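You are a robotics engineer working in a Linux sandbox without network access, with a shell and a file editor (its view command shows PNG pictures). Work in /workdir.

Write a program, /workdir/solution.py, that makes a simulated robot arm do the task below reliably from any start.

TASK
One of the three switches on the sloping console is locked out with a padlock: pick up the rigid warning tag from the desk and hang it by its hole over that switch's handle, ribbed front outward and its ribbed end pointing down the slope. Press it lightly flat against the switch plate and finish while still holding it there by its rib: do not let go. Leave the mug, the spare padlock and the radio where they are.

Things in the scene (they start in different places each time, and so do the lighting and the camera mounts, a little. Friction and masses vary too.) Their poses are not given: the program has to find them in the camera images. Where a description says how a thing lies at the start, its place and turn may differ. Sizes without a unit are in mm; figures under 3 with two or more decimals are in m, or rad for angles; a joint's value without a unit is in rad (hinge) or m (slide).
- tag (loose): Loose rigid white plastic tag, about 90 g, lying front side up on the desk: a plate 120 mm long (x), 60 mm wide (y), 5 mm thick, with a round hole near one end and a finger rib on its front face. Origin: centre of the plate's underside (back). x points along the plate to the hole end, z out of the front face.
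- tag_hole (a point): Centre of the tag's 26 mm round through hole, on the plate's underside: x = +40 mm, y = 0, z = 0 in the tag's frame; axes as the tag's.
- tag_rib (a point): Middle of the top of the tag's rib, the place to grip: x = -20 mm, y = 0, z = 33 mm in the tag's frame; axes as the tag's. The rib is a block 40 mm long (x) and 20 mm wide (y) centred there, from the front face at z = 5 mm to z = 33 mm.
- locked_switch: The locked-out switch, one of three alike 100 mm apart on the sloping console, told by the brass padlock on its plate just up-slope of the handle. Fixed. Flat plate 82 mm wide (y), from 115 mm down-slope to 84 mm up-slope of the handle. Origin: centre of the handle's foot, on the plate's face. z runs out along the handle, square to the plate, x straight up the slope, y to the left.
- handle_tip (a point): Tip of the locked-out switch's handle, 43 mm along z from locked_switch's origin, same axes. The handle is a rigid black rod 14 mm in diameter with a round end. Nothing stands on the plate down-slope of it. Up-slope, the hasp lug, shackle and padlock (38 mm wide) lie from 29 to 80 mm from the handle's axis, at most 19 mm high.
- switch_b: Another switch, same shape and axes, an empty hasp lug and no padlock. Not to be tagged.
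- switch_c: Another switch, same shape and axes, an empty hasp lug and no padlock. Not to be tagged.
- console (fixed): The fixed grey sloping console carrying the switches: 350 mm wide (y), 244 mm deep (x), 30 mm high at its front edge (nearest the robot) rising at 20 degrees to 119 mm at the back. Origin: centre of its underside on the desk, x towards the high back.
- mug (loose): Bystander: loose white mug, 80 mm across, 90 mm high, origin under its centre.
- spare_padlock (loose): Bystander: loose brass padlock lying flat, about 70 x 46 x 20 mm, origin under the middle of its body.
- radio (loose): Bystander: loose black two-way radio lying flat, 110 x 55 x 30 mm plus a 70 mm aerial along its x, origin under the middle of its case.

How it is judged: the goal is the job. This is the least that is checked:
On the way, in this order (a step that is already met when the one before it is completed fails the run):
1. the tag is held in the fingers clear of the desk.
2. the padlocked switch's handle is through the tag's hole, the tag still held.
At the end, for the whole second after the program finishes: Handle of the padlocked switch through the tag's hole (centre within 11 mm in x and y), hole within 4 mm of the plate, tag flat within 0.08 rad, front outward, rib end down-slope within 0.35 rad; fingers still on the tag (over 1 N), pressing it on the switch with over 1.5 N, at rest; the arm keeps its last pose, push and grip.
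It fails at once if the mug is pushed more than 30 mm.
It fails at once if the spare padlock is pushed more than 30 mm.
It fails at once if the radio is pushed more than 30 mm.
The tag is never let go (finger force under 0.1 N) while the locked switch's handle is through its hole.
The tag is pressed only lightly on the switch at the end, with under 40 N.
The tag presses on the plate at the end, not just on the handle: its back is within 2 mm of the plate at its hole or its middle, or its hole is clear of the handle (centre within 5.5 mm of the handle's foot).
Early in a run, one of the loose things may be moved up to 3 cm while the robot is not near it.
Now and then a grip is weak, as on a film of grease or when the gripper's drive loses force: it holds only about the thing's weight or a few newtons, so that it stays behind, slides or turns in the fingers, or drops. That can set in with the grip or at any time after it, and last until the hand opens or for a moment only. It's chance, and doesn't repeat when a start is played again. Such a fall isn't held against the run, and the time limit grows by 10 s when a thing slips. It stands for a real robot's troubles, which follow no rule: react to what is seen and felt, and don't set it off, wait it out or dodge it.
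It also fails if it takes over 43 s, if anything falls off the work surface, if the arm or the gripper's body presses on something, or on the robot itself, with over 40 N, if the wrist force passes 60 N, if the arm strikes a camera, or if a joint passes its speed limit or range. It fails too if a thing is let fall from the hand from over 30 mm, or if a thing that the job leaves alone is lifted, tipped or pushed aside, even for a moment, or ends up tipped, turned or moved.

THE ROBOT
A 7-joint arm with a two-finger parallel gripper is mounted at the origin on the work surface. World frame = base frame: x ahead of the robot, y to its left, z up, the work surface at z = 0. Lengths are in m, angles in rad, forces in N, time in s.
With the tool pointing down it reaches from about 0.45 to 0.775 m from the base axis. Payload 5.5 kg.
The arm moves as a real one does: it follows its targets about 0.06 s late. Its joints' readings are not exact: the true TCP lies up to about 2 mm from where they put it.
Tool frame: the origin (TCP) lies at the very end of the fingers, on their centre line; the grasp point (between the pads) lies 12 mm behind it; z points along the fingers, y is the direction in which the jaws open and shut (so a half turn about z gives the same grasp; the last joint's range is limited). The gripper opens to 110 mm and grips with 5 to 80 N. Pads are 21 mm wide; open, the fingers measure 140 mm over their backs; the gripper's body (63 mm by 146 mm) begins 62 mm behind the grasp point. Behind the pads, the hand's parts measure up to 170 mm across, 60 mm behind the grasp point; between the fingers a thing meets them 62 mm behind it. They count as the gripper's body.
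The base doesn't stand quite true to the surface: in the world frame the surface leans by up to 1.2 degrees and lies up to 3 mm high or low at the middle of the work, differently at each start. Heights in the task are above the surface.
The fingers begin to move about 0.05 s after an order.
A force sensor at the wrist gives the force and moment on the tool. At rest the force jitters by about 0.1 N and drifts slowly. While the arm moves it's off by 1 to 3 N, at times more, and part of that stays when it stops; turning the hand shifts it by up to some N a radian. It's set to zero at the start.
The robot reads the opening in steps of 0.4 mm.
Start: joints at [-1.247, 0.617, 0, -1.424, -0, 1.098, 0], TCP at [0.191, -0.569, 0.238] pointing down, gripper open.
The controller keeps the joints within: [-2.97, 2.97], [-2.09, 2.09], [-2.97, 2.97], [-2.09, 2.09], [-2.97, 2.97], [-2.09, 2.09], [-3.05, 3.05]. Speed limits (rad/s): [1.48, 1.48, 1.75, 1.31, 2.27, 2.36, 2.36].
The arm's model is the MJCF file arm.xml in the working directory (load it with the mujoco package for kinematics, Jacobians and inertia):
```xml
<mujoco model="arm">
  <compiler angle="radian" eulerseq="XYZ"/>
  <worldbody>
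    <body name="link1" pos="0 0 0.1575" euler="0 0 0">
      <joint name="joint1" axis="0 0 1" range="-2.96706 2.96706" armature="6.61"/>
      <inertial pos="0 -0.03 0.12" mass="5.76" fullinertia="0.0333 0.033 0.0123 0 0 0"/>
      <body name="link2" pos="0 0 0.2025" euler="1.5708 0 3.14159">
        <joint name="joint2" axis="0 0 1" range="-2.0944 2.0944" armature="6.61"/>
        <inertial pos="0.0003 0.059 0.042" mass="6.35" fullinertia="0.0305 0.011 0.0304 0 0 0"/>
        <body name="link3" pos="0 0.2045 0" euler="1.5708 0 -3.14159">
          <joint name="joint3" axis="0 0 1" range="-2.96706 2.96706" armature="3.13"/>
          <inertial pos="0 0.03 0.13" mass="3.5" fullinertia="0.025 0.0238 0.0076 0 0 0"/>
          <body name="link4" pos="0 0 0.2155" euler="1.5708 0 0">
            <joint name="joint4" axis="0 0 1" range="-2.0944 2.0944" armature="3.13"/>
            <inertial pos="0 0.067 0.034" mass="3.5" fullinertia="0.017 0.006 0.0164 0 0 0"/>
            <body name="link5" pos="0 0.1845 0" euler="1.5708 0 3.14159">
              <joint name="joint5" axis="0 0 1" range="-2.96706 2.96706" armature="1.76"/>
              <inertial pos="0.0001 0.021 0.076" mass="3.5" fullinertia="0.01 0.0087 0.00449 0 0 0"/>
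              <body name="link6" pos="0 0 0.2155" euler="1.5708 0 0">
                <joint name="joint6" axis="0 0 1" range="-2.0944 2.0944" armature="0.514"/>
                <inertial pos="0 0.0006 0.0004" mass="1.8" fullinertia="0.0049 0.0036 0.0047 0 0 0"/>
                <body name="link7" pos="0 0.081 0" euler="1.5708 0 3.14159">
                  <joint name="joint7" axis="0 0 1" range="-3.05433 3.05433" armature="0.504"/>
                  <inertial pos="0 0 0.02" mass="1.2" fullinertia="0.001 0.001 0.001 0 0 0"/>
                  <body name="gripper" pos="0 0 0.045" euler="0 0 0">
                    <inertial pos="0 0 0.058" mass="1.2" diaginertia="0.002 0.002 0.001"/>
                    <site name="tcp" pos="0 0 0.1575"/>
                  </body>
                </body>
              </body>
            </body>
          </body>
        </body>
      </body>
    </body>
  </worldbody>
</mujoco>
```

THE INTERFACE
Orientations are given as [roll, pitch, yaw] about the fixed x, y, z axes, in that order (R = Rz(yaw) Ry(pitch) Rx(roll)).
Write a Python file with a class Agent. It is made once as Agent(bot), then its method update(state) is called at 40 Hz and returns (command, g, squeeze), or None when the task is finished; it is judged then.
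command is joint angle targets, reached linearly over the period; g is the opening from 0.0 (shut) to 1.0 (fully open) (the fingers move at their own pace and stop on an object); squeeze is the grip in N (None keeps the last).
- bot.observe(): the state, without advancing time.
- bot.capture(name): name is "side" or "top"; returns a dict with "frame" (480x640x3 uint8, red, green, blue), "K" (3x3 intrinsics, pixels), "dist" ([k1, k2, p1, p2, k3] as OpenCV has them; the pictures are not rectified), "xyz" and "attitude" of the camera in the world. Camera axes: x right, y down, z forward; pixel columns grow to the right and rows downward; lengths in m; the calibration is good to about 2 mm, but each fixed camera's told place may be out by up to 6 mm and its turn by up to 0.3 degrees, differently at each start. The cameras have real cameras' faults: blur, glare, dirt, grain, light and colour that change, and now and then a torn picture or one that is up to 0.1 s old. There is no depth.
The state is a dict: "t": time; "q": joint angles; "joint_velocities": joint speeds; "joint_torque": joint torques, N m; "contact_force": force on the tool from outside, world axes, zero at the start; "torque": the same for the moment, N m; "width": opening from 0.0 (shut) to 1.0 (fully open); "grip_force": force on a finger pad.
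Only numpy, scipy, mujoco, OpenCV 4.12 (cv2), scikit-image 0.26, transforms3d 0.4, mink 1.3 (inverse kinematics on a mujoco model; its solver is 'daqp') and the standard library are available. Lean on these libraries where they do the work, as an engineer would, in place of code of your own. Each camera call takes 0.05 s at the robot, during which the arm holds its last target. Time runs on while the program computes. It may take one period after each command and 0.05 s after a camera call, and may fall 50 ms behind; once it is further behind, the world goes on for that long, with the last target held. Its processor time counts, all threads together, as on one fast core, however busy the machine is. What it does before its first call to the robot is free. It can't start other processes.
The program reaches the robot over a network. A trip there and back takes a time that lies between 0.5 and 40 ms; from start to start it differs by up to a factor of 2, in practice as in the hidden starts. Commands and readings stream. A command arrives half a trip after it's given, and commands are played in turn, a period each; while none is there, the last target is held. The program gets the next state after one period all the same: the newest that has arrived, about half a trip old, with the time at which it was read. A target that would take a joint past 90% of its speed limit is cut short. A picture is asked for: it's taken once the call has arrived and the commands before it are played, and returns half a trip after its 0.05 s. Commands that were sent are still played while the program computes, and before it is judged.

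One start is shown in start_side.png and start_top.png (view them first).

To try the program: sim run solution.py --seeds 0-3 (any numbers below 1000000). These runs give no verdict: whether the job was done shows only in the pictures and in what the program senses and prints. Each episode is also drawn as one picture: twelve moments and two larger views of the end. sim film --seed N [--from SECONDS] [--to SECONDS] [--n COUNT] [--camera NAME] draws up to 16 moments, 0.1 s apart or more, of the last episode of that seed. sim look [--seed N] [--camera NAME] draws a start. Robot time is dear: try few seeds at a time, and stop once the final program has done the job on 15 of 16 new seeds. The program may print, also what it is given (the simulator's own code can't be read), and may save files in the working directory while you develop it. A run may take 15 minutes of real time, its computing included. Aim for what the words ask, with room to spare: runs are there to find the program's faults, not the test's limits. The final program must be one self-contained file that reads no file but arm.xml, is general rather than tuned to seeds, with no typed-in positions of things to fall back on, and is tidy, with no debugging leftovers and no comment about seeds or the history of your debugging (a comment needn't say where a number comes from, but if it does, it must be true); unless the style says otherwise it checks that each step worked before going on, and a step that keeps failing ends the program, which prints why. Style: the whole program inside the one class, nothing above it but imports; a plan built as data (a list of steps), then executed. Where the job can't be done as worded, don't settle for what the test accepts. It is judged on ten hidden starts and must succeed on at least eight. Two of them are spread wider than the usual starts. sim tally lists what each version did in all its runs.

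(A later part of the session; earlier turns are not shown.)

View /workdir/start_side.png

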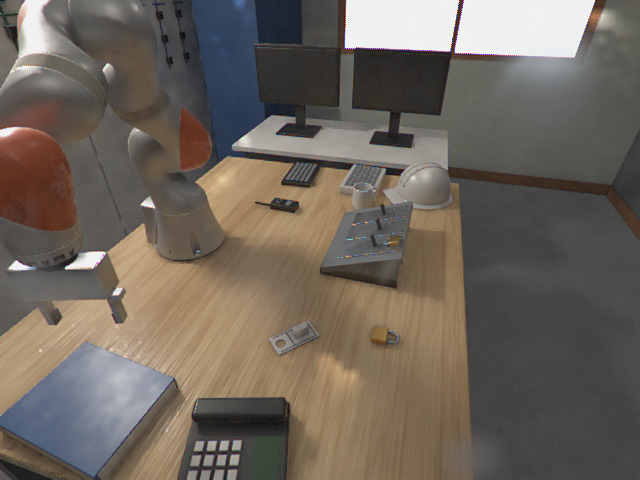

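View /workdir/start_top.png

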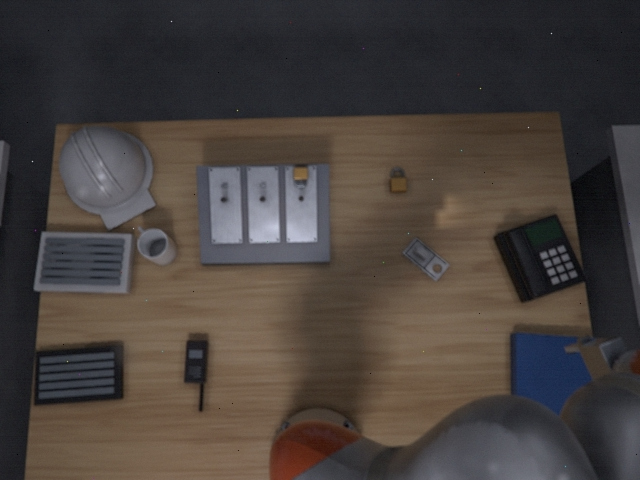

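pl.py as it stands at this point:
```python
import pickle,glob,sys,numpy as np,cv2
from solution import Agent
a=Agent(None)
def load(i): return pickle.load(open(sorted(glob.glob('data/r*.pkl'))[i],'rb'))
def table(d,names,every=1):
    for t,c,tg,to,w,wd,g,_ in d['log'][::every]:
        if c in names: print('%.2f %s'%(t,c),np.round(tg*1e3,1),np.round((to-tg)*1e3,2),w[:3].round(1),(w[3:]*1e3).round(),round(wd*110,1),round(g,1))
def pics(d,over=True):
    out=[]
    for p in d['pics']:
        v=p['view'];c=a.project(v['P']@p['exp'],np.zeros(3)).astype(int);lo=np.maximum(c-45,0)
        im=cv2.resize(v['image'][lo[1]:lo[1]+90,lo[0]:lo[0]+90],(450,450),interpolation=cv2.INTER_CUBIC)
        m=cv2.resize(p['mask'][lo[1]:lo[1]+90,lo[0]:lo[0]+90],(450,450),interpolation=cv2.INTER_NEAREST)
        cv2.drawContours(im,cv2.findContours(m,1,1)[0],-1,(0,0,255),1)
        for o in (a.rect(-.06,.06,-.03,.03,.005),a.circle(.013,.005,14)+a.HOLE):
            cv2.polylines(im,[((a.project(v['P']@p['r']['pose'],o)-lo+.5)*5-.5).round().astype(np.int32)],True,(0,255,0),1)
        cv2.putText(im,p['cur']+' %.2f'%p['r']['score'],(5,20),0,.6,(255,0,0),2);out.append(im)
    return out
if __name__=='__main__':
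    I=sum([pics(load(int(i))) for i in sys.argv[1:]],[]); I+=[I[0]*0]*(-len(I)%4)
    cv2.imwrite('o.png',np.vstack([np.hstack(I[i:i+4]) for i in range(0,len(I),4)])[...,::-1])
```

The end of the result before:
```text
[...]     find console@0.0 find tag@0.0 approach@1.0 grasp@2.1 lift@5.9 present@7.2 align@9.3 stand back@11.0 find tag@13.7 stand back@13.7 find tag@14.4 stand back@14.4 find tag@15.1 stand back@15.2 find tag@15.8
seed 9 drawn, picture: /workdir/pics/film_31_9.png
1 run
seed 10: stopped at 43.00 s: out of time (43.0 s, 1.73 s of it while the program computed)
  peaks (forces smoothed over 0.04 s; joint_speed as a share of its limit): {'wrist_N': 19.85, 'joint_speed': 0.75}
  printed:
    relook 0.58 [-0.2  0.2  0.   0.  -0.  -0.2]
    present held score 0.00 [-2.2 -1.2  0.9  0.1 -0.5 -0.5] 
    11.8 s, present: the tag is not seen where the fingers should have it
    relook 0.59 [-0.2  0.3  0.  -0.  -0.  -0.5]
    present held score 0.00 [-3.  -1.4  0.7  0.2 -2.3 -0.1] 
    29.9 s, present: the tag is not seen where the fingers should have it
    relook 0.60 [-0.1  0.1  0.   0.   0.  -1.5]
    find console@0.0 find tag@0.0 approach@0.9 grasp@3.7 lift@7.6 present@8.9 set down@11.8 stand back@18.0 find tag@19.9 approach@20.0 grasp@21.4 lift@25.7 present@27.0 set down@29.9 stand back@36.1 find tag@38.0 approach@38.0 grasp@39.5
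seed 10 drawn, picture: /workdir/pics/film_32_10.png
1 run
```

```bash
cd /workdir; ls -t data/r*|head; python3 pl.py -4 -3 -2 -1; python3 -c "
from pl import *
np.set_printoptions(suppress=True,linewidth=200)
import glob
for i in (-4,-3):
  d=load(i); print(d['locked'], d['log'][-1][0]); table(d,['thread'],3)
  for k in ('top','side'):
    for l in d['looks'][:1]: x=l[k]['xyz']; E=d['est'][k]; print(k,a.apply(E,np.array([.55,-.3,0]))-[.55,-.3,0], a.apply(E,np.array([.55,.1,.1]))-[.55,.1,.1])
  print(a.between(a.pose((.55,0,0)),d['est']['desk']))
  "
```

View /workdir/o.png

View /workdir/pics/film_31_9.png

```text
data/r1799223730356.pkl
data/r1799223662703.pkl
data/r1799223620075.pkl
data/r1799223562021.pkl
data/r1799223481669.pkl
data/r1799223477908.pkl
data/r1799223451544.pkl
data/r1799223448302.pkl
data/r1799223447466.pkl
data/r1799223447279.pkl
2 20.1583
12.28 thread [445.5  30.9 126. ] [-2.29 -2.06  1.1 ] [ 1.3  0.6 -3.7] [  15. -226.  -17.] 19.6 44.8
12.36 thread [449.9  36.  127.4] [-5.13 -5.67 -1.74] [-2.4 -2.7 -2.5] [-197.   30.   15.] 19.6 44.8
12.43 thread [450.3  36.4 127.6] [-1.3  -1.47 -0.49] [ 1.4  2.4 -0.5] [ 151. -281.  -16.] 19.6 44.8
12.51 thread [450.3  36.4 127.6] [0.15 0.2  0.  ] [-0.   0.5 -0.8] [  17. -155.  -12.] 19.6 44.8
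12.58 thread [450.3  36.4 127.6] [ 0.02  0.07 -0.03] [-0.5 -0.1 -1.3] [ -23. -121.   -4.] 19.6 44.8
12.66 thread [450.3  36.4 127.6] [-0.02  0.01 -0.03] [-0.3  0.2 -1.2] [ -12. -122.   -8.] 19.6 44.8
12.73 thread [450.6  36.4 126.8] [-0.28  0.03  0.72] [-0.5  0.3 -0.6] [ -14. -118.   -4.] 19.6 44.8
12.81 thread [450.9  36.4 126. ] [-0.34  0.01  0.91] [-0.2  0.1 -1. ] [ -19. -127.   -1.] 19.6 44.8
12.88 thread [451.2  36.4 125.2] [-0.35  0.02  0.89] [-0.4  0.4 -0.9] [ -15. -134.   -8.] 19.6 44.8
12.96 thread [451.5  36.3 124.5] [-0.35  0.03  0.88] [-0.5  0.3 -0.8] [ -16. -128.   -7.] 19.6 44.8
13.03 thread [451.7  36.3 123.7] [-0.36  0.03  0.88] [-0.4  0.3 -1. ] [  -9. -129.   -4.] 19.6 44.8
13.11 thread [452.   36.3 122.9] [-0.35  0.03  0.88] [-0.5  0.1 -0.6] [ -21. -113.  -11.] 19.6 44.8
13.18 thread [452.3  36.2 122.1] [-0.35  0.03  0.88] [-0.3  0.2 -0.9] [ -14. -121.  -13.] 19.6 44.8
13.26 thread [452.6  36.2 121.4] [-0.35  0.03  0.88] [-0.1  0.1 -1.1] [ -24. -115.   -3.] 19.6 44.8
13.33 thread [452.9  36.2 120.6] [-0.35  0.03  0.88] [-0.2 -0.3 -1. ] [ -23. -125.  -14.] 19.6 44.8
13.41 thread [453.1  36.2 119.8] [-0.38  0.02  0.89] [-1.5 -0.8  0.5] [-201.   60.  -50.] 19.6 44.8
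13.48 thread [453.   36.2 120.3] [-0.06 -0.11 -0.26] [-2.4 -2.7  1.6] [-595.  169. -136.] 19.6 44.8
13.56 thread [453.   36.2 120.3] [-0.17 -0.15 -0.07] [-2.1 -2.4  0.1] [-496.  209. -119.] 19.6 44.8
13.63 thread [453.   36.2 120.3] [-0.17 -0.14 -0.04] [-2.1 -2.3  0.3] [-482.  203. -128.] 19.6 44.8
13.71 thread [453.   36.2 120.3] [-0.17 -0.14 -0.04] [-2.2 -2.2  0.3] [-478.  196. -119.] 19.6 44.8
13.78 thread [452.   36.3 123. ] [ 0.81 -0.24 -2.7 ] [-1.5 -2.2 -0.7] [-447.  114. -109.] 19.6 44.8
13.86 thread [451.   36.4 125.7] [ 1.09 -0.15 -3.48] [ 0.1  0.1 -2.5] [ -21. -159.  -10.] 19.6 44.8
13.93 thread [451.   36.4 125.7] [ 0.11 -0.01 -0.36] [-1.   0.2  0.1] [ -4. -79.  -6.] 19.6 44.8
14.01 thread [451.   36.4 125.7] [0.02 0.01 0.08] [-0.2  0.1 -1.4] [ -10. -131.   -7.] 19.6 44.8
14.08 thread [451.   36.4 125.7] [-0.01  0.    0.01] [-0.1  0.1 -1.6] [ -13. -140.   -4.] 19.6 44.8
14.16 thread [450.8  36.  125.6] [0.16 0.35 0.04] [-0.3  0.  -1.4] [ -15. -143.   -7.] 19.6 44.8
14.23 thread [448.9  32.4 125.1] [1.96 3.66 0.54] [ 0.6  1.9 -1. ] [ 105. -194.  -14.] 19.6 44.8
14.31 thread [448.2  31.1 124.9] [1.09 2.18 0.29] [-0.6 -0.1 -1.5] [ -35. -121.   -5.] 19.6 44.8
14.38 thread [448.2  31.1 124.9] [-0.03 -0.06 -0.02] [-0.8 -1.  -1.7] [-94. -90.  -3.] 19.6 44.8
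14.46 thread [448.2  31.1 124.9] [-0.06 -0.09 -0.03] [-0.2 -0.1 -1.5] [ -17. -129.    3.] 19.6 44.8
14.53 thread [448.2  31.1 124.9] [-0.03 -0.02 -0.02] [-0.3 -0.  -1.3] [ -14. -138.    1.] 19.6 44.8
14.61 thread [448.4  31.1 124.4] [-0.22  0.02  0.49] [-0.2 -0.1 -1.5] [ -20. -134.   -2.] 19.6 44.8
14.68 thread [448.7  31.1 123.6] [-0.33  0.03  0.9 ] [-0.4 -0.1 -1.3] [ -12. -130.   -5.] 19.6 44.8
14.76 thread [449.   31.  122.8] [-0.35  0.03  0.9 ] [-0.1  0.  -1.4] [ -22. -130.   -4.] 19.6 44.8
14.83 thread [449.3  31.  122. ] [-0.35  0.03  0.89] [-0.2 -0.1 -1.2] [ -28. -128.   -7.] 19.6 44.8
14.91 thread [449.6  31.  121.3] [-0.35  0.03  0.88] [-0.  -0.2 -0.6] [ -22. -134.    1.] 19.6 44.8
14.98 thread [449.8  30.9 120.5] [-0.35  0.03  0.88] [-0.2 -0.4 -1.1] [ -15. -137.    0.] 19.6 44.8
15.06 thread [450.1  30.9 119.7] [-0.35  0.03  0.88] [-0.1  0.  -1.1] [ -17. -131.   -1.] 19.6 44.8
15.13 thread [450.4  30.9 118.9] [-0.35  0.03  0.88] [-0.1 -0.  -1. ] [ -13. -136.   -4.] 19.6 44.8
15.21 thread [450.7  30.9 118.2] [-0.35  0.03  0.88] [-0.1 -0.1 -1.4] [ -13. -120.   -6.] 19.6 44.8
15.28 thread [451.   30.8 117.4] [-0.35  0.03  0.88] [-0.1 -0.2 -1. ] [ -19. -139.    1.] 19.6 44.8
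15.36 thread [451.2  30.8 116.6] [-0.35  0.03  0.88] [-0.2 -0.1 -1. ] [ -24. -129.   -1.] 19.6 44.8
15.43 thread [451.5  30.8 115.8] [-0.35  0.03  0.88] [-0.4  0.3 -1.2] [ -15. -123.  -12.] 19.6 44.8
15.51 thread [451.8  30.7 115.1] [-0.35  0.03  0.88] [-0.5  0.2 -1. ] [ -18. -126.   -8.] 19.6 44.8
15.58 thread [452.1  30.7 114.3] [-0.35  0.03  0.88] [-0.6  0.  -1.2] [ -24. -124.  -12.] 19.6 44.8
15.66 thread [452.4  30.7 113.5] [-0.36  0.03  0.88] [-0.6 -0.3 -1. ] [ -30. -126.    0.] 19.6 44.8
15.73 thread [452.7  30.7 112.7] [-0.35  0.03  0.88] [-0.2 -0.3 -1.3] [ -17. -117.   -1.] 19.6 44.8
15.81 thread [452.9  30.6 112. ] [-0.35  0.03  0.88] [-0.3  0.2 -1.2] [ -10. -125.  -12.] 19.6 44.8
15.88 thread [453.2  30.6 111.2] [-0.35  0.04  0.88] [-0.4  0.4 -1. ] [ -17. -121.  -14.] 19.6 44.8
15.96 thread [453.5  30.6 110.4] [-0.35  0.03  0.88] [-0.4  0.  -0.9] [ -13. -129.   -5.] 19.6 44.8
16.03 thread [453.8  30.5 109.6] [-0.35  0.03  0.88] [-0.5  0.2 -0.8] [ -18. -122.   -5.] 19.6 44.8
16.11 thread [454.1  30.5 108.9] [-0.35  0.03  0.88] [-0.5  0.3 -1. ] [ -15. -121.   -5.] 19.6 44.8
16.18 thread [454.3  30.5 108.1] [-0.35  0.03  0.88] [-0.3  0.3 -1. ] [ -15. -120.   -7.] 19.6 44.8
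16.26 thread [454.6  30.5 107.3] [-0.35  0.03  0.88] [-0.2  0.4 -1.3] [ -19. -132.   -3.] 19.6 44.8
top [ 0.0001673  -0.00150802  0.00349711] [ 0.00124929 -0.00128118  0.00257943]
side [ 0.00026667 -0.00275661  0.00406872] [-0.00112902 -0.00298619  0.00497296]
[ 0.          0.         -0.00144984  0.00154124 -0.00175114  0.        ]
1 41.4167
31.34 thread [449.4  94.4 128.2] [-0.54  0.19  3.19] [ 1.4 -0.5 -2. ] [ -6. -26.  11.] 19.6 45.5
31.42 thread [443.4  89.1 125.8] [5.72 5.19 2.28] [ 2.9  1.9 -1.3] [ 134. -137.   -2.] 19.6 45.5
31.49 thread [437.5  83.8 123.3] [6.62 5.92 2.54] [ 2.3  0.9 -1.4] [ 48. -48.  13.] 19.6 45.5
31.57 thread [437.   83.4 123.1] [0.82 0.81 0.31] [-0.8 -2.7 -2. ] [-187.  204.   12.] 19.6 45.5
31.64 thread [437.   83.4 123.1] [-0.24 -0.23 -0.08] [ 0.5  0.2 -0.7] [-28.  28.  14.] 19.6 45.5
31.72 thread [437.   83.4 123.1] [-0.06 -0.07 -0.02] [ 0.7  0.4 -0.7] [-16.   3.  16.] 19.6 45.5
31.79 thread [437.   83.4 123.1] [-0.03 -0.02 -0.02] [ 0.9  0.4 -0.7] [-10.   9.  12.] 19.6 45.5
31.87 thread [437.3  83.4 122.4] [-0.28 -0.04  0.7 ] [ 0.6  0.1 -0.2] [-13.  17.  10.] 19.6 45.5
31.94 thread [437.5  83.5 121.6] [-0.31 -0.04  0.83] [ 0.8  0.2 -0.9] [-14.  13.  -0.] 19.6 45.5
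32.02 thread [437.8  83.5 120.8] [-0.32 -0.04  0.81] [ 0.9  0.2 -0.9] [-11.  15.   8.] 19.6 45.5
32.09 thread [438.1  83.5 120.1] [-0.32 -0.04  0.8 ] [ 0.6  0.3 -0.8] [-17.   6.   8.] 19.6 45.5
32.17 thread [438.4  83.6 119.3] [-0.32 -0.04  0.8 ] [ 0.5  0.1 -0.9] [-11.   7.   6.] 19.6 45.5
32.24 thread [438.7  83.6 118.5] [-0.32 -0.04  0.8 ] [ 0.9  0.1 -0.6] [-12.   7.  12.] 19.6 45.5
32.32 thread [439.   83.6 117.7] [-0.32 -0.04  0.8 ] [ 0.8  0.1 -0.7] [-6.  7. 18.] 19.6 45.5
32.39 thread [439.2  83.7 117. ] [-0.32 -0.04  0.8 ] [ 0.6 -0.  -0.6] [-22.   6.  12.] 19.6 45.5
32.47 thread [439.5  83.7 116.2] [-0.32 -0.04  0.8 ] [ 0.3 -0.  -1. ] [-9. 14. -2.] 19.6 45.5
32.54 thread [439.8  83.7 115.4] [-0.32 -0.04  0.8 ] [ 0.3  0.2 -1. ] [-18.  13.  10.] 19.6 45.5
32.62 thread [440.1  83.8 114.6] [-0.32 -0.04  0.8 ] [ 0.3  0.4 -1.1] [-9. 19.  8.] 19.6 45.5
32.69 thread [440.4  83.8 113.9] [-0.32 -0.04  0.8 ] [ 0.4  0.1 -0.6] [-15.  13.   2.] 19.6 45.5
32.77 thread [440.3  83.8 114. ] [-0.03 -0.01 -0.09] [-2.9 -1.1  5.4] [-10. 255.  34.] 19.6 45.7
32.84 thread [440.3  83.8 114. ] [-0.09 -0.01 -0.03] [-2.3 -0.8  4. ] [-30. 219.  22.] 19.6 45.6
32.92 thread [440.3  83.8 114. ] [-0.09 -0.01  0.02] [-2.2 -0.6  3.5] [-10. 222.  32.] 19.6 45.6
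32.99 thread [440.3  83.8 114. ] [-0.09 -0.01  0.02] [-2.4 -0.6  3.5] [ -9. 205.  20.] 19.6 45.6
33.07 thread [439.7  83.7 115.8] [ 0.57  0.07 -1.8 ] [-2.2 -0.6  3.4] [-13. 211.  21.] 19.6 45.6
33.14 thread [437.8  83.5 120.8] [ 1.73  0.25 -5.13] [ 1.1  0.2 -2.7] [ -4. -18.   1.] 19.6 45.5
33.22 thread [437.7  83.5 121.3] [ 0.31  0.05 -1.07] [0.2 0.  1.4] [-9. 47.  2.] 19.6 45.5
33.29 thread [437.7  83.5 121.3] [0.04 0.01 0.12] [ 0.3 -0.1 -0.6] [-11.  17.   1.] 19.6 45.5
33.37 thread [437.7  83.5 121.3] [0.   0.   0.04] [ 0.5 -0.1 -1. ] [-4. 22.  2.] 19.6 45.5
33.44 thread [437.7  83.5 121.3] [-0.02 -0.01 -0.  ] [ 0.3 -0.  -1. ] [-8.  8.  1.] 19.6 45.5
33.52 thread [434.2  87.6 120.2] [ 3.45 -4.02  1.05] [ 1.4 -1.1 -0.5] [-90. -41.   1.] 19.6 45.5
33.59 thread [428.   94.9 118.2] [ 6.66 -7.8   2.03] [ 2.8 -1.4 -0.3] [-152. -112.    4.] 19.6 45.5
33.67 thread [426.3  96.8 117.7] [ 2.21 -2.65  0.66] [-1.   2.6 -1.6] [136. 119.  10.] 19.6 45.5
33.74 thread [426.3  96.8 117.7] [-0.21  0.24 -0.04] [-0.1  1.3 -1.2] [60. 83. 10.] 19.6 45.5
33.82 thread [426.3  96.8 117.7] [-0.11  0.13 -0.03] [ 0.8  0.2 -0.7] [-26.   5.  11.] 19.6 45.5
33.89 thread [426.3  96.8 117.7] [-0.04  0.02 -0.02] [ 0.9  0.  -0.7] [-19.   7.   6.] 19.6 45.5
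33.97 thread [426.5  96.8 117.2] [-0.21 -0.02  0.5 ] [ 0.7  0.1 -0.7] [-12.  15.   7.] 19.6 45.5
34.04 thread [426.8  96.9 116.4] [-0.31 -0.05  0.83] [ 0.7  0.1 -0.7] [-10.  13.  17.] 19.6 45.5
34.12 thread [427.   96.9 115.7] [-0.31 -0.06  0.82] [ 0.9 -0.  -0.6] [-17.   8.  15.] 19.6 45.5
34.19 thread [427.3  96.9 114.9] [-0.32 -0.06  0.81] [ 0.5  0.  -0.9] [-8. 12.  9.] 19.6 45.5
34.27 thread [427.6  97.  114.1] [-0.32 -0.05  0.8 ] [ 0.5  0.1 -0.6] [-17.   9.   3.] 19.6 45.5
34.34 thread [427.9  97.  113.3] [-0.32 -0.04  0.8 ] [ 0.7  0.3 -0.7] [-15.   4.  12.] 19.6 45.5
34.42 thread [428.2  97.  112.6] [-0.32 -0.04  0.8 ] [ 0.5  0.3 -0.6] [-11.   7.  13.] 19.6 45.5
34.49 thread [428.4  97.1 111.8] [-0.32 -0.04  0.8 ] [ 0.8  0.5 -0.5] [-14.  13.   6.] 19.6 45.5
34.57 thread [428.7  97.1 111. ] [-0.32 -0.04  0.8 ] [ 0.6  0.4 -0.7] [-13.   6.  17.] 19.6 45.5
34.64 thread [429.   97.2 110.2] [-0.32 -0.04  0.8 ] [ 0.8  0.4 -0.9] [-4. 16. 10.] 19.6 45.5
34.72 thread [429.3  97.2 109.5] [-0.32 -0.04  0.8 ] [ 0.5  0.3 -0.8] [-1.  3.  7.] 19.6 45.5
34.79 thread [429.6  97.2 108.7] [-0.32 -0.04  0.8 ] [ 0.5  0.6 -0.8] [-10.  15.  10.] 19.6 45.5
34.87 thread [429.9  97.3 107.9] [-0.32 -0.04  0.8 ] [ 0.5  0.1 -0.9] [-14.  14.   5.] 19.6 45.5
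34.94 thread [430.1  97.3 107.2] [-0.33 -0.05  0.8 ] [ 0.1  0.  -0.5] [-26.  96.   8.] 19.6 45.5
35.02 thread [430.2  97.3 107. ] [-0.22 -0.03  0.12] [-2.4 -0.3  0.8] [-66. 472.   2.] 19.6 45.5
35.09 thread [430.2  97.3 107. ] [-0.31 -0.05 -0.23] [-2.3 -0.1 -0.9] [-67. 567.  10.] 19.6 45.5
35.17 thread [430.2  97.3 107. ] [-0.31 -0.05 -0.1 ] [-2.3  0.  -0.5] [-71. 551.  -0.] 19.6 45.5
35.24 thread [430.2  97.3 107. ] [-0.3  -0.05 -0.09] [-2.4 -0.1 -0.5] [-67. 544.   8.] 19.6 45.5
35.32 thread [430.   97.3 107.6] [-0.11 -0.03 -0.62] [-2.2 -0.1 -0.4] [-64. 541.   0.] 19.6 45.5
35.39 thread [427.8  97.  113.6] [ 1.87  0.25 -5.95] [ 1.3  0.4 -2.8] [ -5. -49.   8.] 19.6 45.5
35.47 thread [426.3  96.8 117.7] [ 1.52  0.19 -4.86] [ 0.7  0.1 -0.9] [-15.  15.  12.] 19.6 45.5
35.54 thread [426.3  96.8 117.7] [ 0.21  0.04 -0.23] [ 0.5 -0.1  1.7] [-13.  45.   5.] 19.6 45.5
35.62 thread [426.3  96.8 117.7] [0.04 0.01 0.14] [ 0.7 -0.2 -1. ] [ 1. 19.  9.] 19.6 45.5
35.69 thread [426.3  96.8 117.7] [-0.    0.    0.03] [ 0.5 -0.1 -1.1] [-13.  11.   7.] 19.6 45.5
35.77 thread [425.9  96.8 117.6] [ 0.36 -0.01  0.13] [ 0.7  0.  -1. ] [-15.  13.   7.] 19.6 45.5
35.84 thread [422.   96.8 116.2] [ 3.74 -0.03  1.33] [ 2.3 -0.2 -0.2] [-21. -85.  -2.] 19.6 45.5
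35.92 thread [420.6  96.8 115.7] [ 1.87 -0.01  0.65] [ 0.6  0.4 -1.5] [-8. 49. 21.] 19.6 45.5
35.99 thread [420.6  96.8 115.7] [-0.11 -0.   -0.03] [-0.1  0.2 -1.1] [-23.  65.   8.] 19.6 45.5
36.07 thread [420.6  96.8 115.7] [-0.08 -0.   -0.03] [ 0.6  0.1 -0.7] [-18.  12.   6.] 19.6 45.5
36.14 thread [420.6  96.8 115.7] [-0.03 -0.   -0.02] [ 0.5  0.3 -0.8] [-13.   8.   9.] 19.6 45.5
36.22 thread [420.8  96.8 115.2] [-0.21 -0.03  0.5 ] [ 0.6  0.3 -0.8] [-20.  16.   9.] 19.6 45.5
36.29 thread [421.1  96.9 114.4] [-0.3  -0.05  0.83] [ 0.5 -0.  -0.5] [-13.  10.   8.] 19.6 45.5
36.37 thread [421.4  96.9 113.6] [-0.31 -0.06  0.82] [ 0.8  0.2 -0.6] [-22.  12.  10.] 19.6 45.5
36.44 thread [421.7  97.  112.8] [-0.32 -0.06  0.8 ] [ 0.4 -0.  -0.9] [-9.  5. 10.] 19.6 45.5
36.52 thread [422.   97.  112.1] [-0.32 -0.05  0.8 ] [ 0.5 -0.  -1.1] [-17.  13.   5.] 19.6 45.5
36.59 thread [422.2  97.  111.3] [-0.32 -0.04  0.8 ] [ 0.5  0.1 -1. ] [-21.  13.   5.] 19.6 45.5
36.67 thread [422.5  97.1 110.5] [-0.32 -0.04  0.8 ] [ 0.4 -0.2 -0.7] [-15.  12.   2.] 19.6 45.5
36.74 thread [422.8  97.1 109.7] [-0.32 -0.04  0.8 ] [ 0.7  0.1 -0.6] [-8. 12.  0.] 19.6 45.5
36.82 thread [423.1  97.1 109. ] [-0.32 -0.04  0.8 ] [ 0.6  0.1 -0.9] [-14.   3.   7.] 19.6 45.5
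36.89 thread [423.4  97.2 108.2] [-0.32 -0.04  0.8 ] [ 0.3  0.2 -0.7] [-17.   6.   5.] 19.6 45.5
36.97 thread [423.7  97.2 107.4] [-0.32 -0.04  0.8 ] [ 0.6 -0.1 -0.4] [-10.   4.   7.] 19.6 45.5
37.04 thread [423.9  97.2 106.6] [-0.32 -0.04  0.8 ] [ 0.5  0.1 -0.6] [-10.  13.   7.] 19.6 45.5
37.12 thread [424.2  97.3 105.9] [-0.32 -0.04  0.8 ] [ 0.5  0.  -0.7] [-11.  11.   3.] 19.6 45.5
37.19 thread [424.5  97.3 105.1] [-0.32 -0.04  0.8 ] [ 0.9 -0.2 -0.6] [-8.  5. -0.] 19.6 45.5
37.27 thread [424.8  97.3 104.3] [-0.32 -0.04  0.8 ] [ 0.6 -0.1 -0.8] [-9. 10.  6.] 19.6 45.5
37.34 thread [425.1  97.4 103.6] [-0.32 -0.04  0.8 ] [ 0.6  0.2 -0.9] [-15.  13.   1.] 19.6 45.5
37.42 thread [425.4  97.4 102.8] [-0.32 -0.04  0.8 ] [ 0.5  0.4 -1.2] [-5. 14.  7.] 19.6 45.5
37.49 thread [425.6  97.5 102. ] [-0.32 -0.04  0.8 ] [ 0.6 -0.1 -0.9] [-18.  16.  10.] 19.6 45.5
37.57 thread [425.9  97.5 101.2] [-0.32 -0.04  0.8 ] [ 0.3 -0.  -0.8] [-5. 11. -5.] 19.6 45.5
37.64 thread [426.2  97.5 100.5] [-0.32 -0.04  0.8 ] [ 0.3 -0.1 -0.8] [-15.   9.   9.] 19.6 45.5
37.72 thread [426.5  97.6  99.7] [-0.32 -0.04  0.8 ] [ 0.7  0.3 -1.2] [-5. 11.  8.] 19.6 45.5
37.79 thread [426.8  97.6  98.9] [-0.32 -0.04  0.8 ] [ 0.2  0.3 -0.9] [-13.  11.   3.] 19.6 45.5
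37.87 thread [427.1  97.6  98.1] [-0.32 -0.04  0.8 ] [ 0.4  0.2 -0.9] [-6.  9.  5.] 19.6 45.5
top [-0.00035982 -0.00250879 -0.00161687] [-0.00068275 -0.00236843 -0.00218053]
side [-0.00218287 -0.00491049 -0.00059181] [-0.00214487 -0.00477491 -0.00113567]
[ 0.          0.          0.00020262  0.00593561 -0.00329782  0.        ]
```

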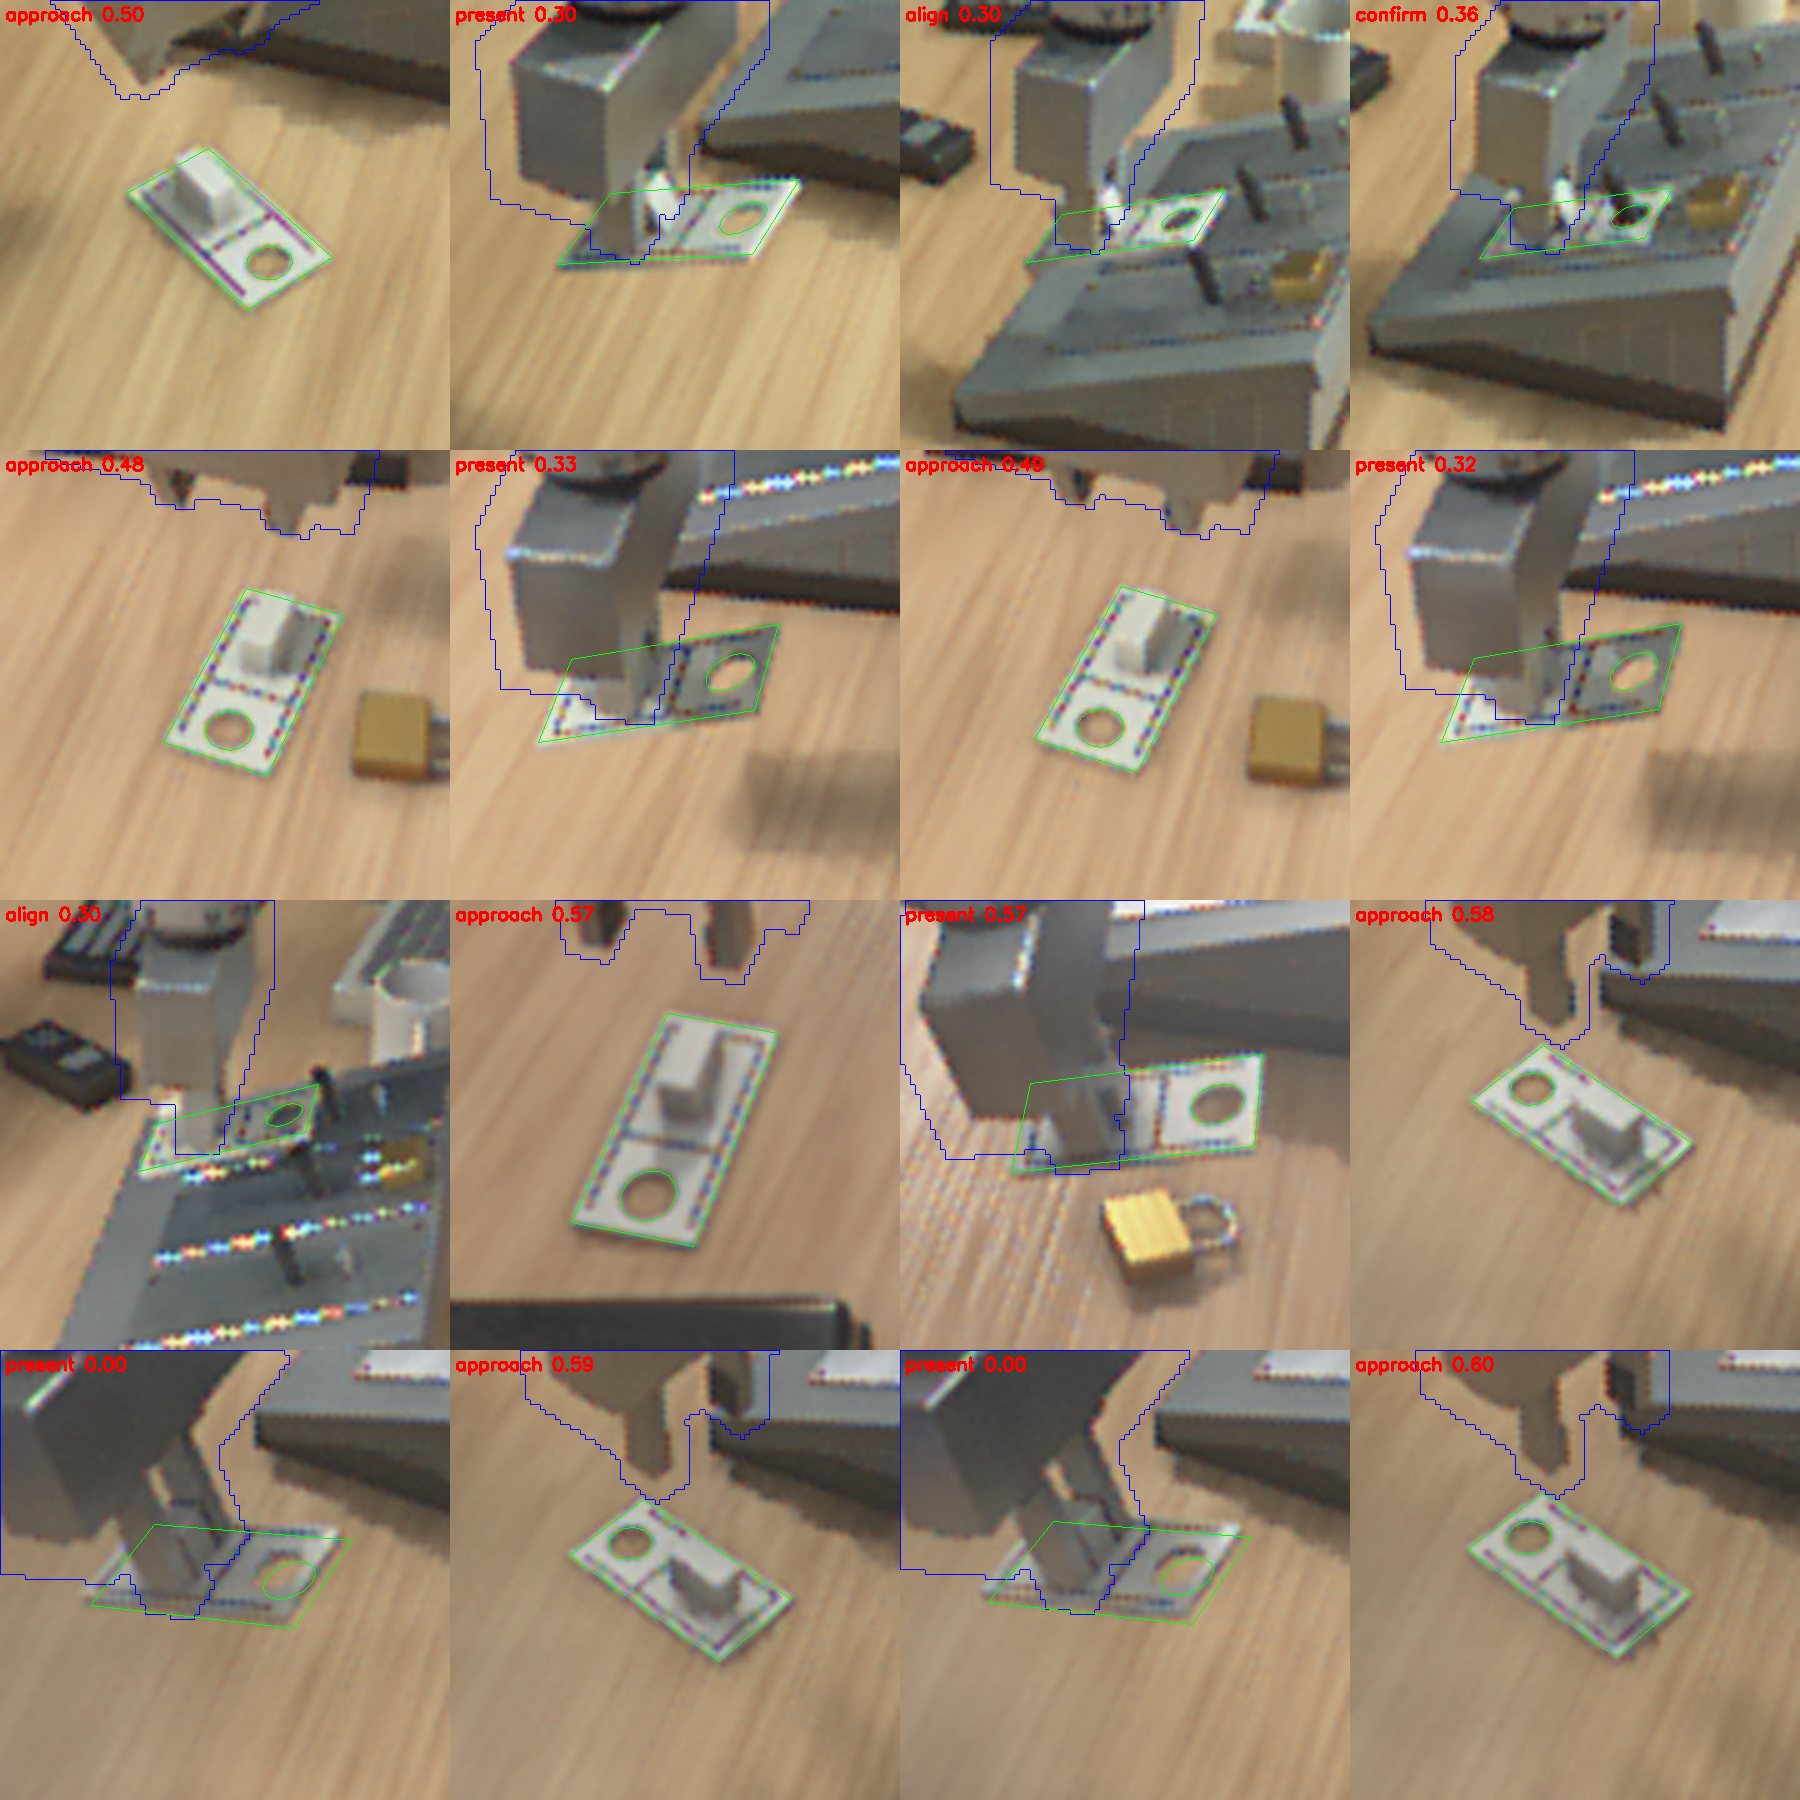

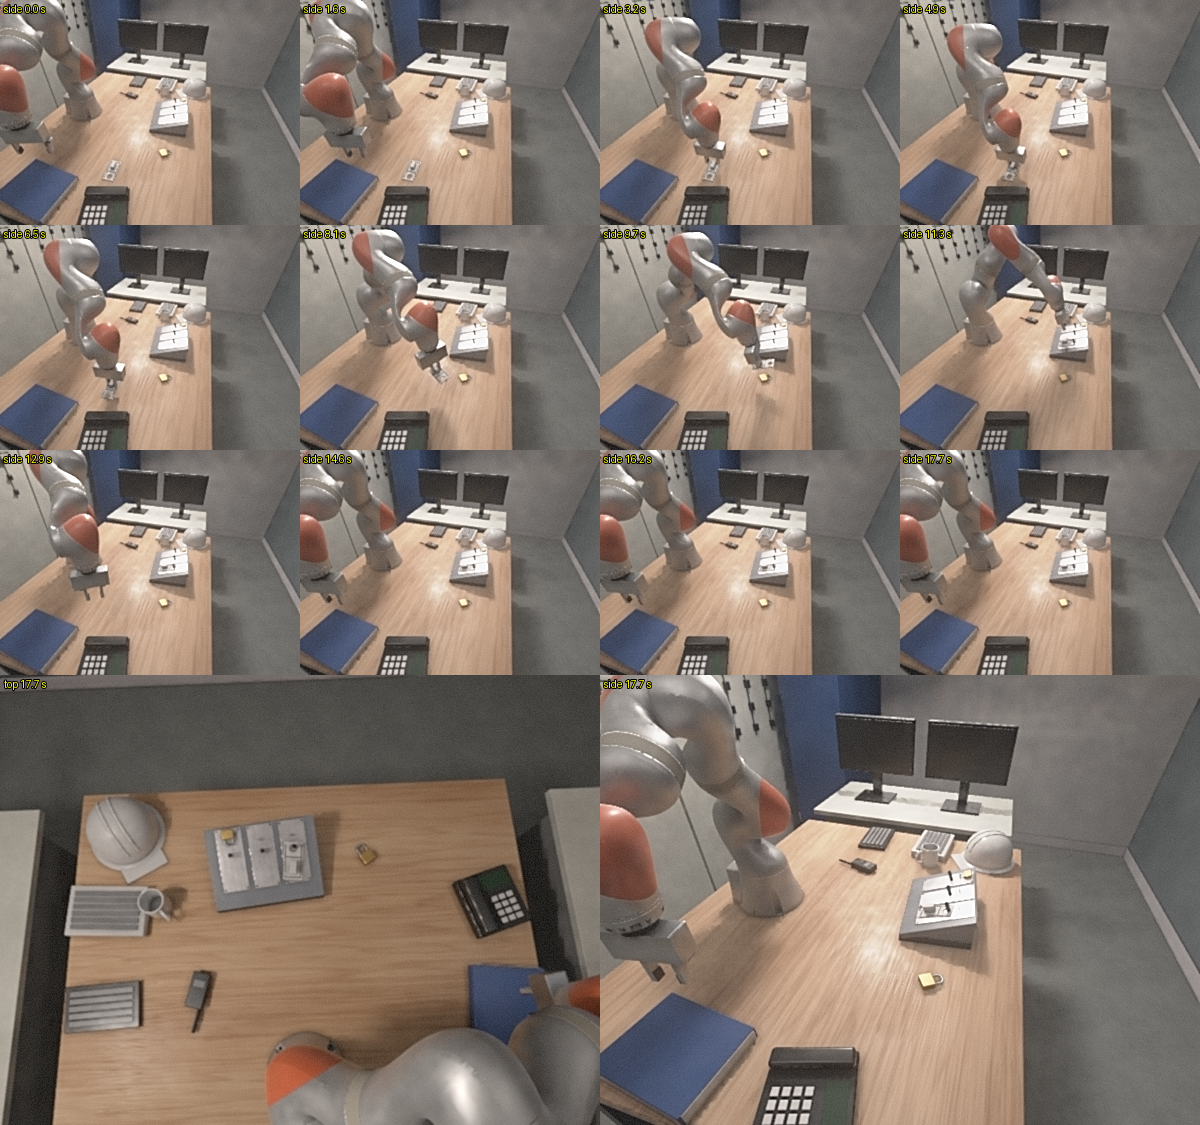

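```bash
cd /workdir; (cat solution.py hooks.py; cat <<'E'

Logged=Agent
class Agent(Logged):
    def thread(s):
        R=s.switch()[:3,:3]; up=R[:,2]; base=s.target
        for off in ((0,-0.021,0),(0.022,0.01,0)):
            yield from s.line(s.shifted(base,R@np.array(off)))
            zero=yield from s.rest_wrench(0.2)
            yield from s.feel(-up,0.02,0.008,zero)
            T=s.target; D=[]
            for k in range(140):
                t=k*.025; e=min(t/.5,1)
                yield from s.step_to(s.shifted(T,e*R@np.array([.00012*np.sin(5*t),.00012*np.sin(8*t),-.00012-.00006*np.sin(3*t)])))
                D.append(s.wrench()-zero)
            D=np.array(D); tool=s.tool()
            c=(s.apply(s.switch(),np.array([0,0,.043]))-tool[:3,3])@tool[:3,:3]
            pickle.dump((D,tool,c),open('data/w%d.pkl'%int(time.time()*1000),'wb'))
            yield from s.line(s.shifted(base,R@np.array(off)))
        yield from s.line(s.shifted(base,R@np.array([-.015,.04,.01])))
        s.opening=.04
        yield from s.wait(.4)
        s.holding=False
        raise s.Fault('no tag','test drop')
    TRIES=2
E
) > d5.py; sim run d5.py --seeds 3; python3 - <<'E'
import pickle,glob,numpy as np
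np.set_printoptions(precision=3,suppress=True)
for f in sorted(glob.glob('/workdir/data/w*.pkl')):
    D,T,c=pickle.load(open(f,'rb')); R=T[:3,:3]; F=D[20:,:3]@R; M=D[20:,3:]@R
    print(F.mean(0),F.std(0),M.mean(0),'expected',c)
    A=np.vstack([-np.array([[0,-f[2],f[1]],[f[2],0,-f[0]],[-f[1],f[0],0]]) for f in F])
    r=np.linalg.lstsq(A,M.ravel(),rcond=None)[0]; print('r',r,(A@r-M.ravel()).std())
    print(np.linalg.lstsq(np.c_[F,np.ones(len(F))],M,rcond=None)[0].T)
E
```

```text
seed 3: stopped at 53.00 s: out of time (53.0 s, 1.5 s of it while the program computed)
  peaks (forces smoothed over 0.04 s; joint_speed as a share of its limit): {'wrist_N': 10.66, 'joint_speed': 0.75}
  printed:
    relook 0.56 [-0.1 -0.3 -0.  -0.   0.  10.3]
    8.4 s, lift: the tag has left the fingers
    relook 0.53 [-0.  -0.2 -0.   0.  -0.   9.7]
    present held score 0.42 [ 0.7 -0.3 -1.9 -0.7  9.6 -2.4] 
    align held score 0.43 [ 0.7 -1.1 -2.9 -0.1  1.2 -0.8] 
    31.4 s, thread: test drop
    relook 0.46 [  0.9  -1.    0.   -0.   -0.  -10.7]
    find console@0.0 find tag@0.0 approach@0.9 grasp@2.3 lift@7.7 stand back@8.4 find tag@10.0 approach@10.0 grasp@11.6 lift@16.2 present@17.5 align@18.9 thread@20.8 stand back@31.4 find tag@33.9 approach@33.9 grasp@36.6 lift@41.0
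    find console@0.0 find tag@0.0 approach@0.9 grasp@2.3 lift@7.7 stand back@8.4 find tag@10.0 approach@10.0 grasp@11.6 lift@16.2 present@17.5 align@18.9 thread@20.8 stand back@31.4 find tag@33.9 approach@33.9 grasp@36.6 lift@41.0 present@42.4
    present held score 0.36 [ 0.2 -0.2  1.5  0.8  6.6 -1.6] 
    find console@0.0 find tag@0.0 approach@0.9 grasp@2.3 lift@7.7 stand back@8.4 find tag@10.0 approach@10.0 grasp@11.6 lift@16.2 present@17.5 align@18.9 thread@20.8 stand back@31.4 find tag@33.9 approach@33.9 grasp@36.6 lift@41.0 present@42.4 align@44.2
    align held score 0.42 [ 0.2 -1.  -1.6  0.6 -0.6 -0.3] 
    find console@0.0 find tag@0.0 approach@0.9 grasp@2.3 lift@7.7 stand back@8.4 find tag@10.0 approach@10.0 grasp@11.6 lift@16.2 present@17.5 align@18.9 thread@20.8 stand back@31.4 find tag@33.9 approach@33.9 grasp@36.6 lift@41.0 present@42.4 align@44.2 thread@46.0
    find console@0.0 find tag@0.0 approach@0.9 grasp@2.3 lift@7.7 stand back@8.4 find tag@10.0 approach@10.0 grasp@11.6 lift@16.2 present@17.5 align@18.9 thread@20.8 stand back@31.4 find tag@33.9 approach@33.9 grasp@36.6 lift@41.0 present@42.4 align@44.2 thread@46.0
    find console@0.0 find tag@0.0 approach@0.9 grasp@2.3 lift@7.7 stand back@8.4 find tag@10.0 approach@10.0 grasp@11.6 lift@16.2 present@17.5 align@18.9 thread@20.8 stand back@31.4 find tag@33.9 approach@33.9 grasp@36.6 lift@41.0 present@42.4 align@44.2 thread@46.0
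seed 3 drawn, picture: /workdir/pics/film_33_3.png
1 run
[ 1.334 -0.204 -7.846] [0.642 0.363 0.722] [-0.093 -0.125 -0.011] expected [-0.056  0.021  0.008]
r [-0.05   0.017  0.2  ] 0.015164149088058082
[[-0.005 -0.206  0.021  0.039]
 [ 0.206 -0.007  0.063  0.096]
 [-0.021 -0.056  0.     0.01 ]]
[ 1.784 -0.318 -8.396] [0.63  0.455 0.927] [0.088 0.09  0.016] expected [-0.034 -0.01   0.008]
r [-0.03  -0.004  0.192] 0.018562815372734777
[[-0.007 -0.204 -0.024 -0.166]
 [ 0.189  0.     0.021 -0.07 ]
 [ 0.007 -0.036 -0.004 -0.044]]
[ 3.183 -0.538 -4.648] [0.675 0.339 0.414] [-0.021  0.279 -0.04 ] expected [-0.061  0.021 -0.015]
r [-0.06   0.024  0.175] 0.013094486301358173
[[-0.006 -0.176  0.027  0.031]
 [ 0.178 -0.002  0.045 -0.081]
 [-0.022 -0.057  0.004  0.016]]
```

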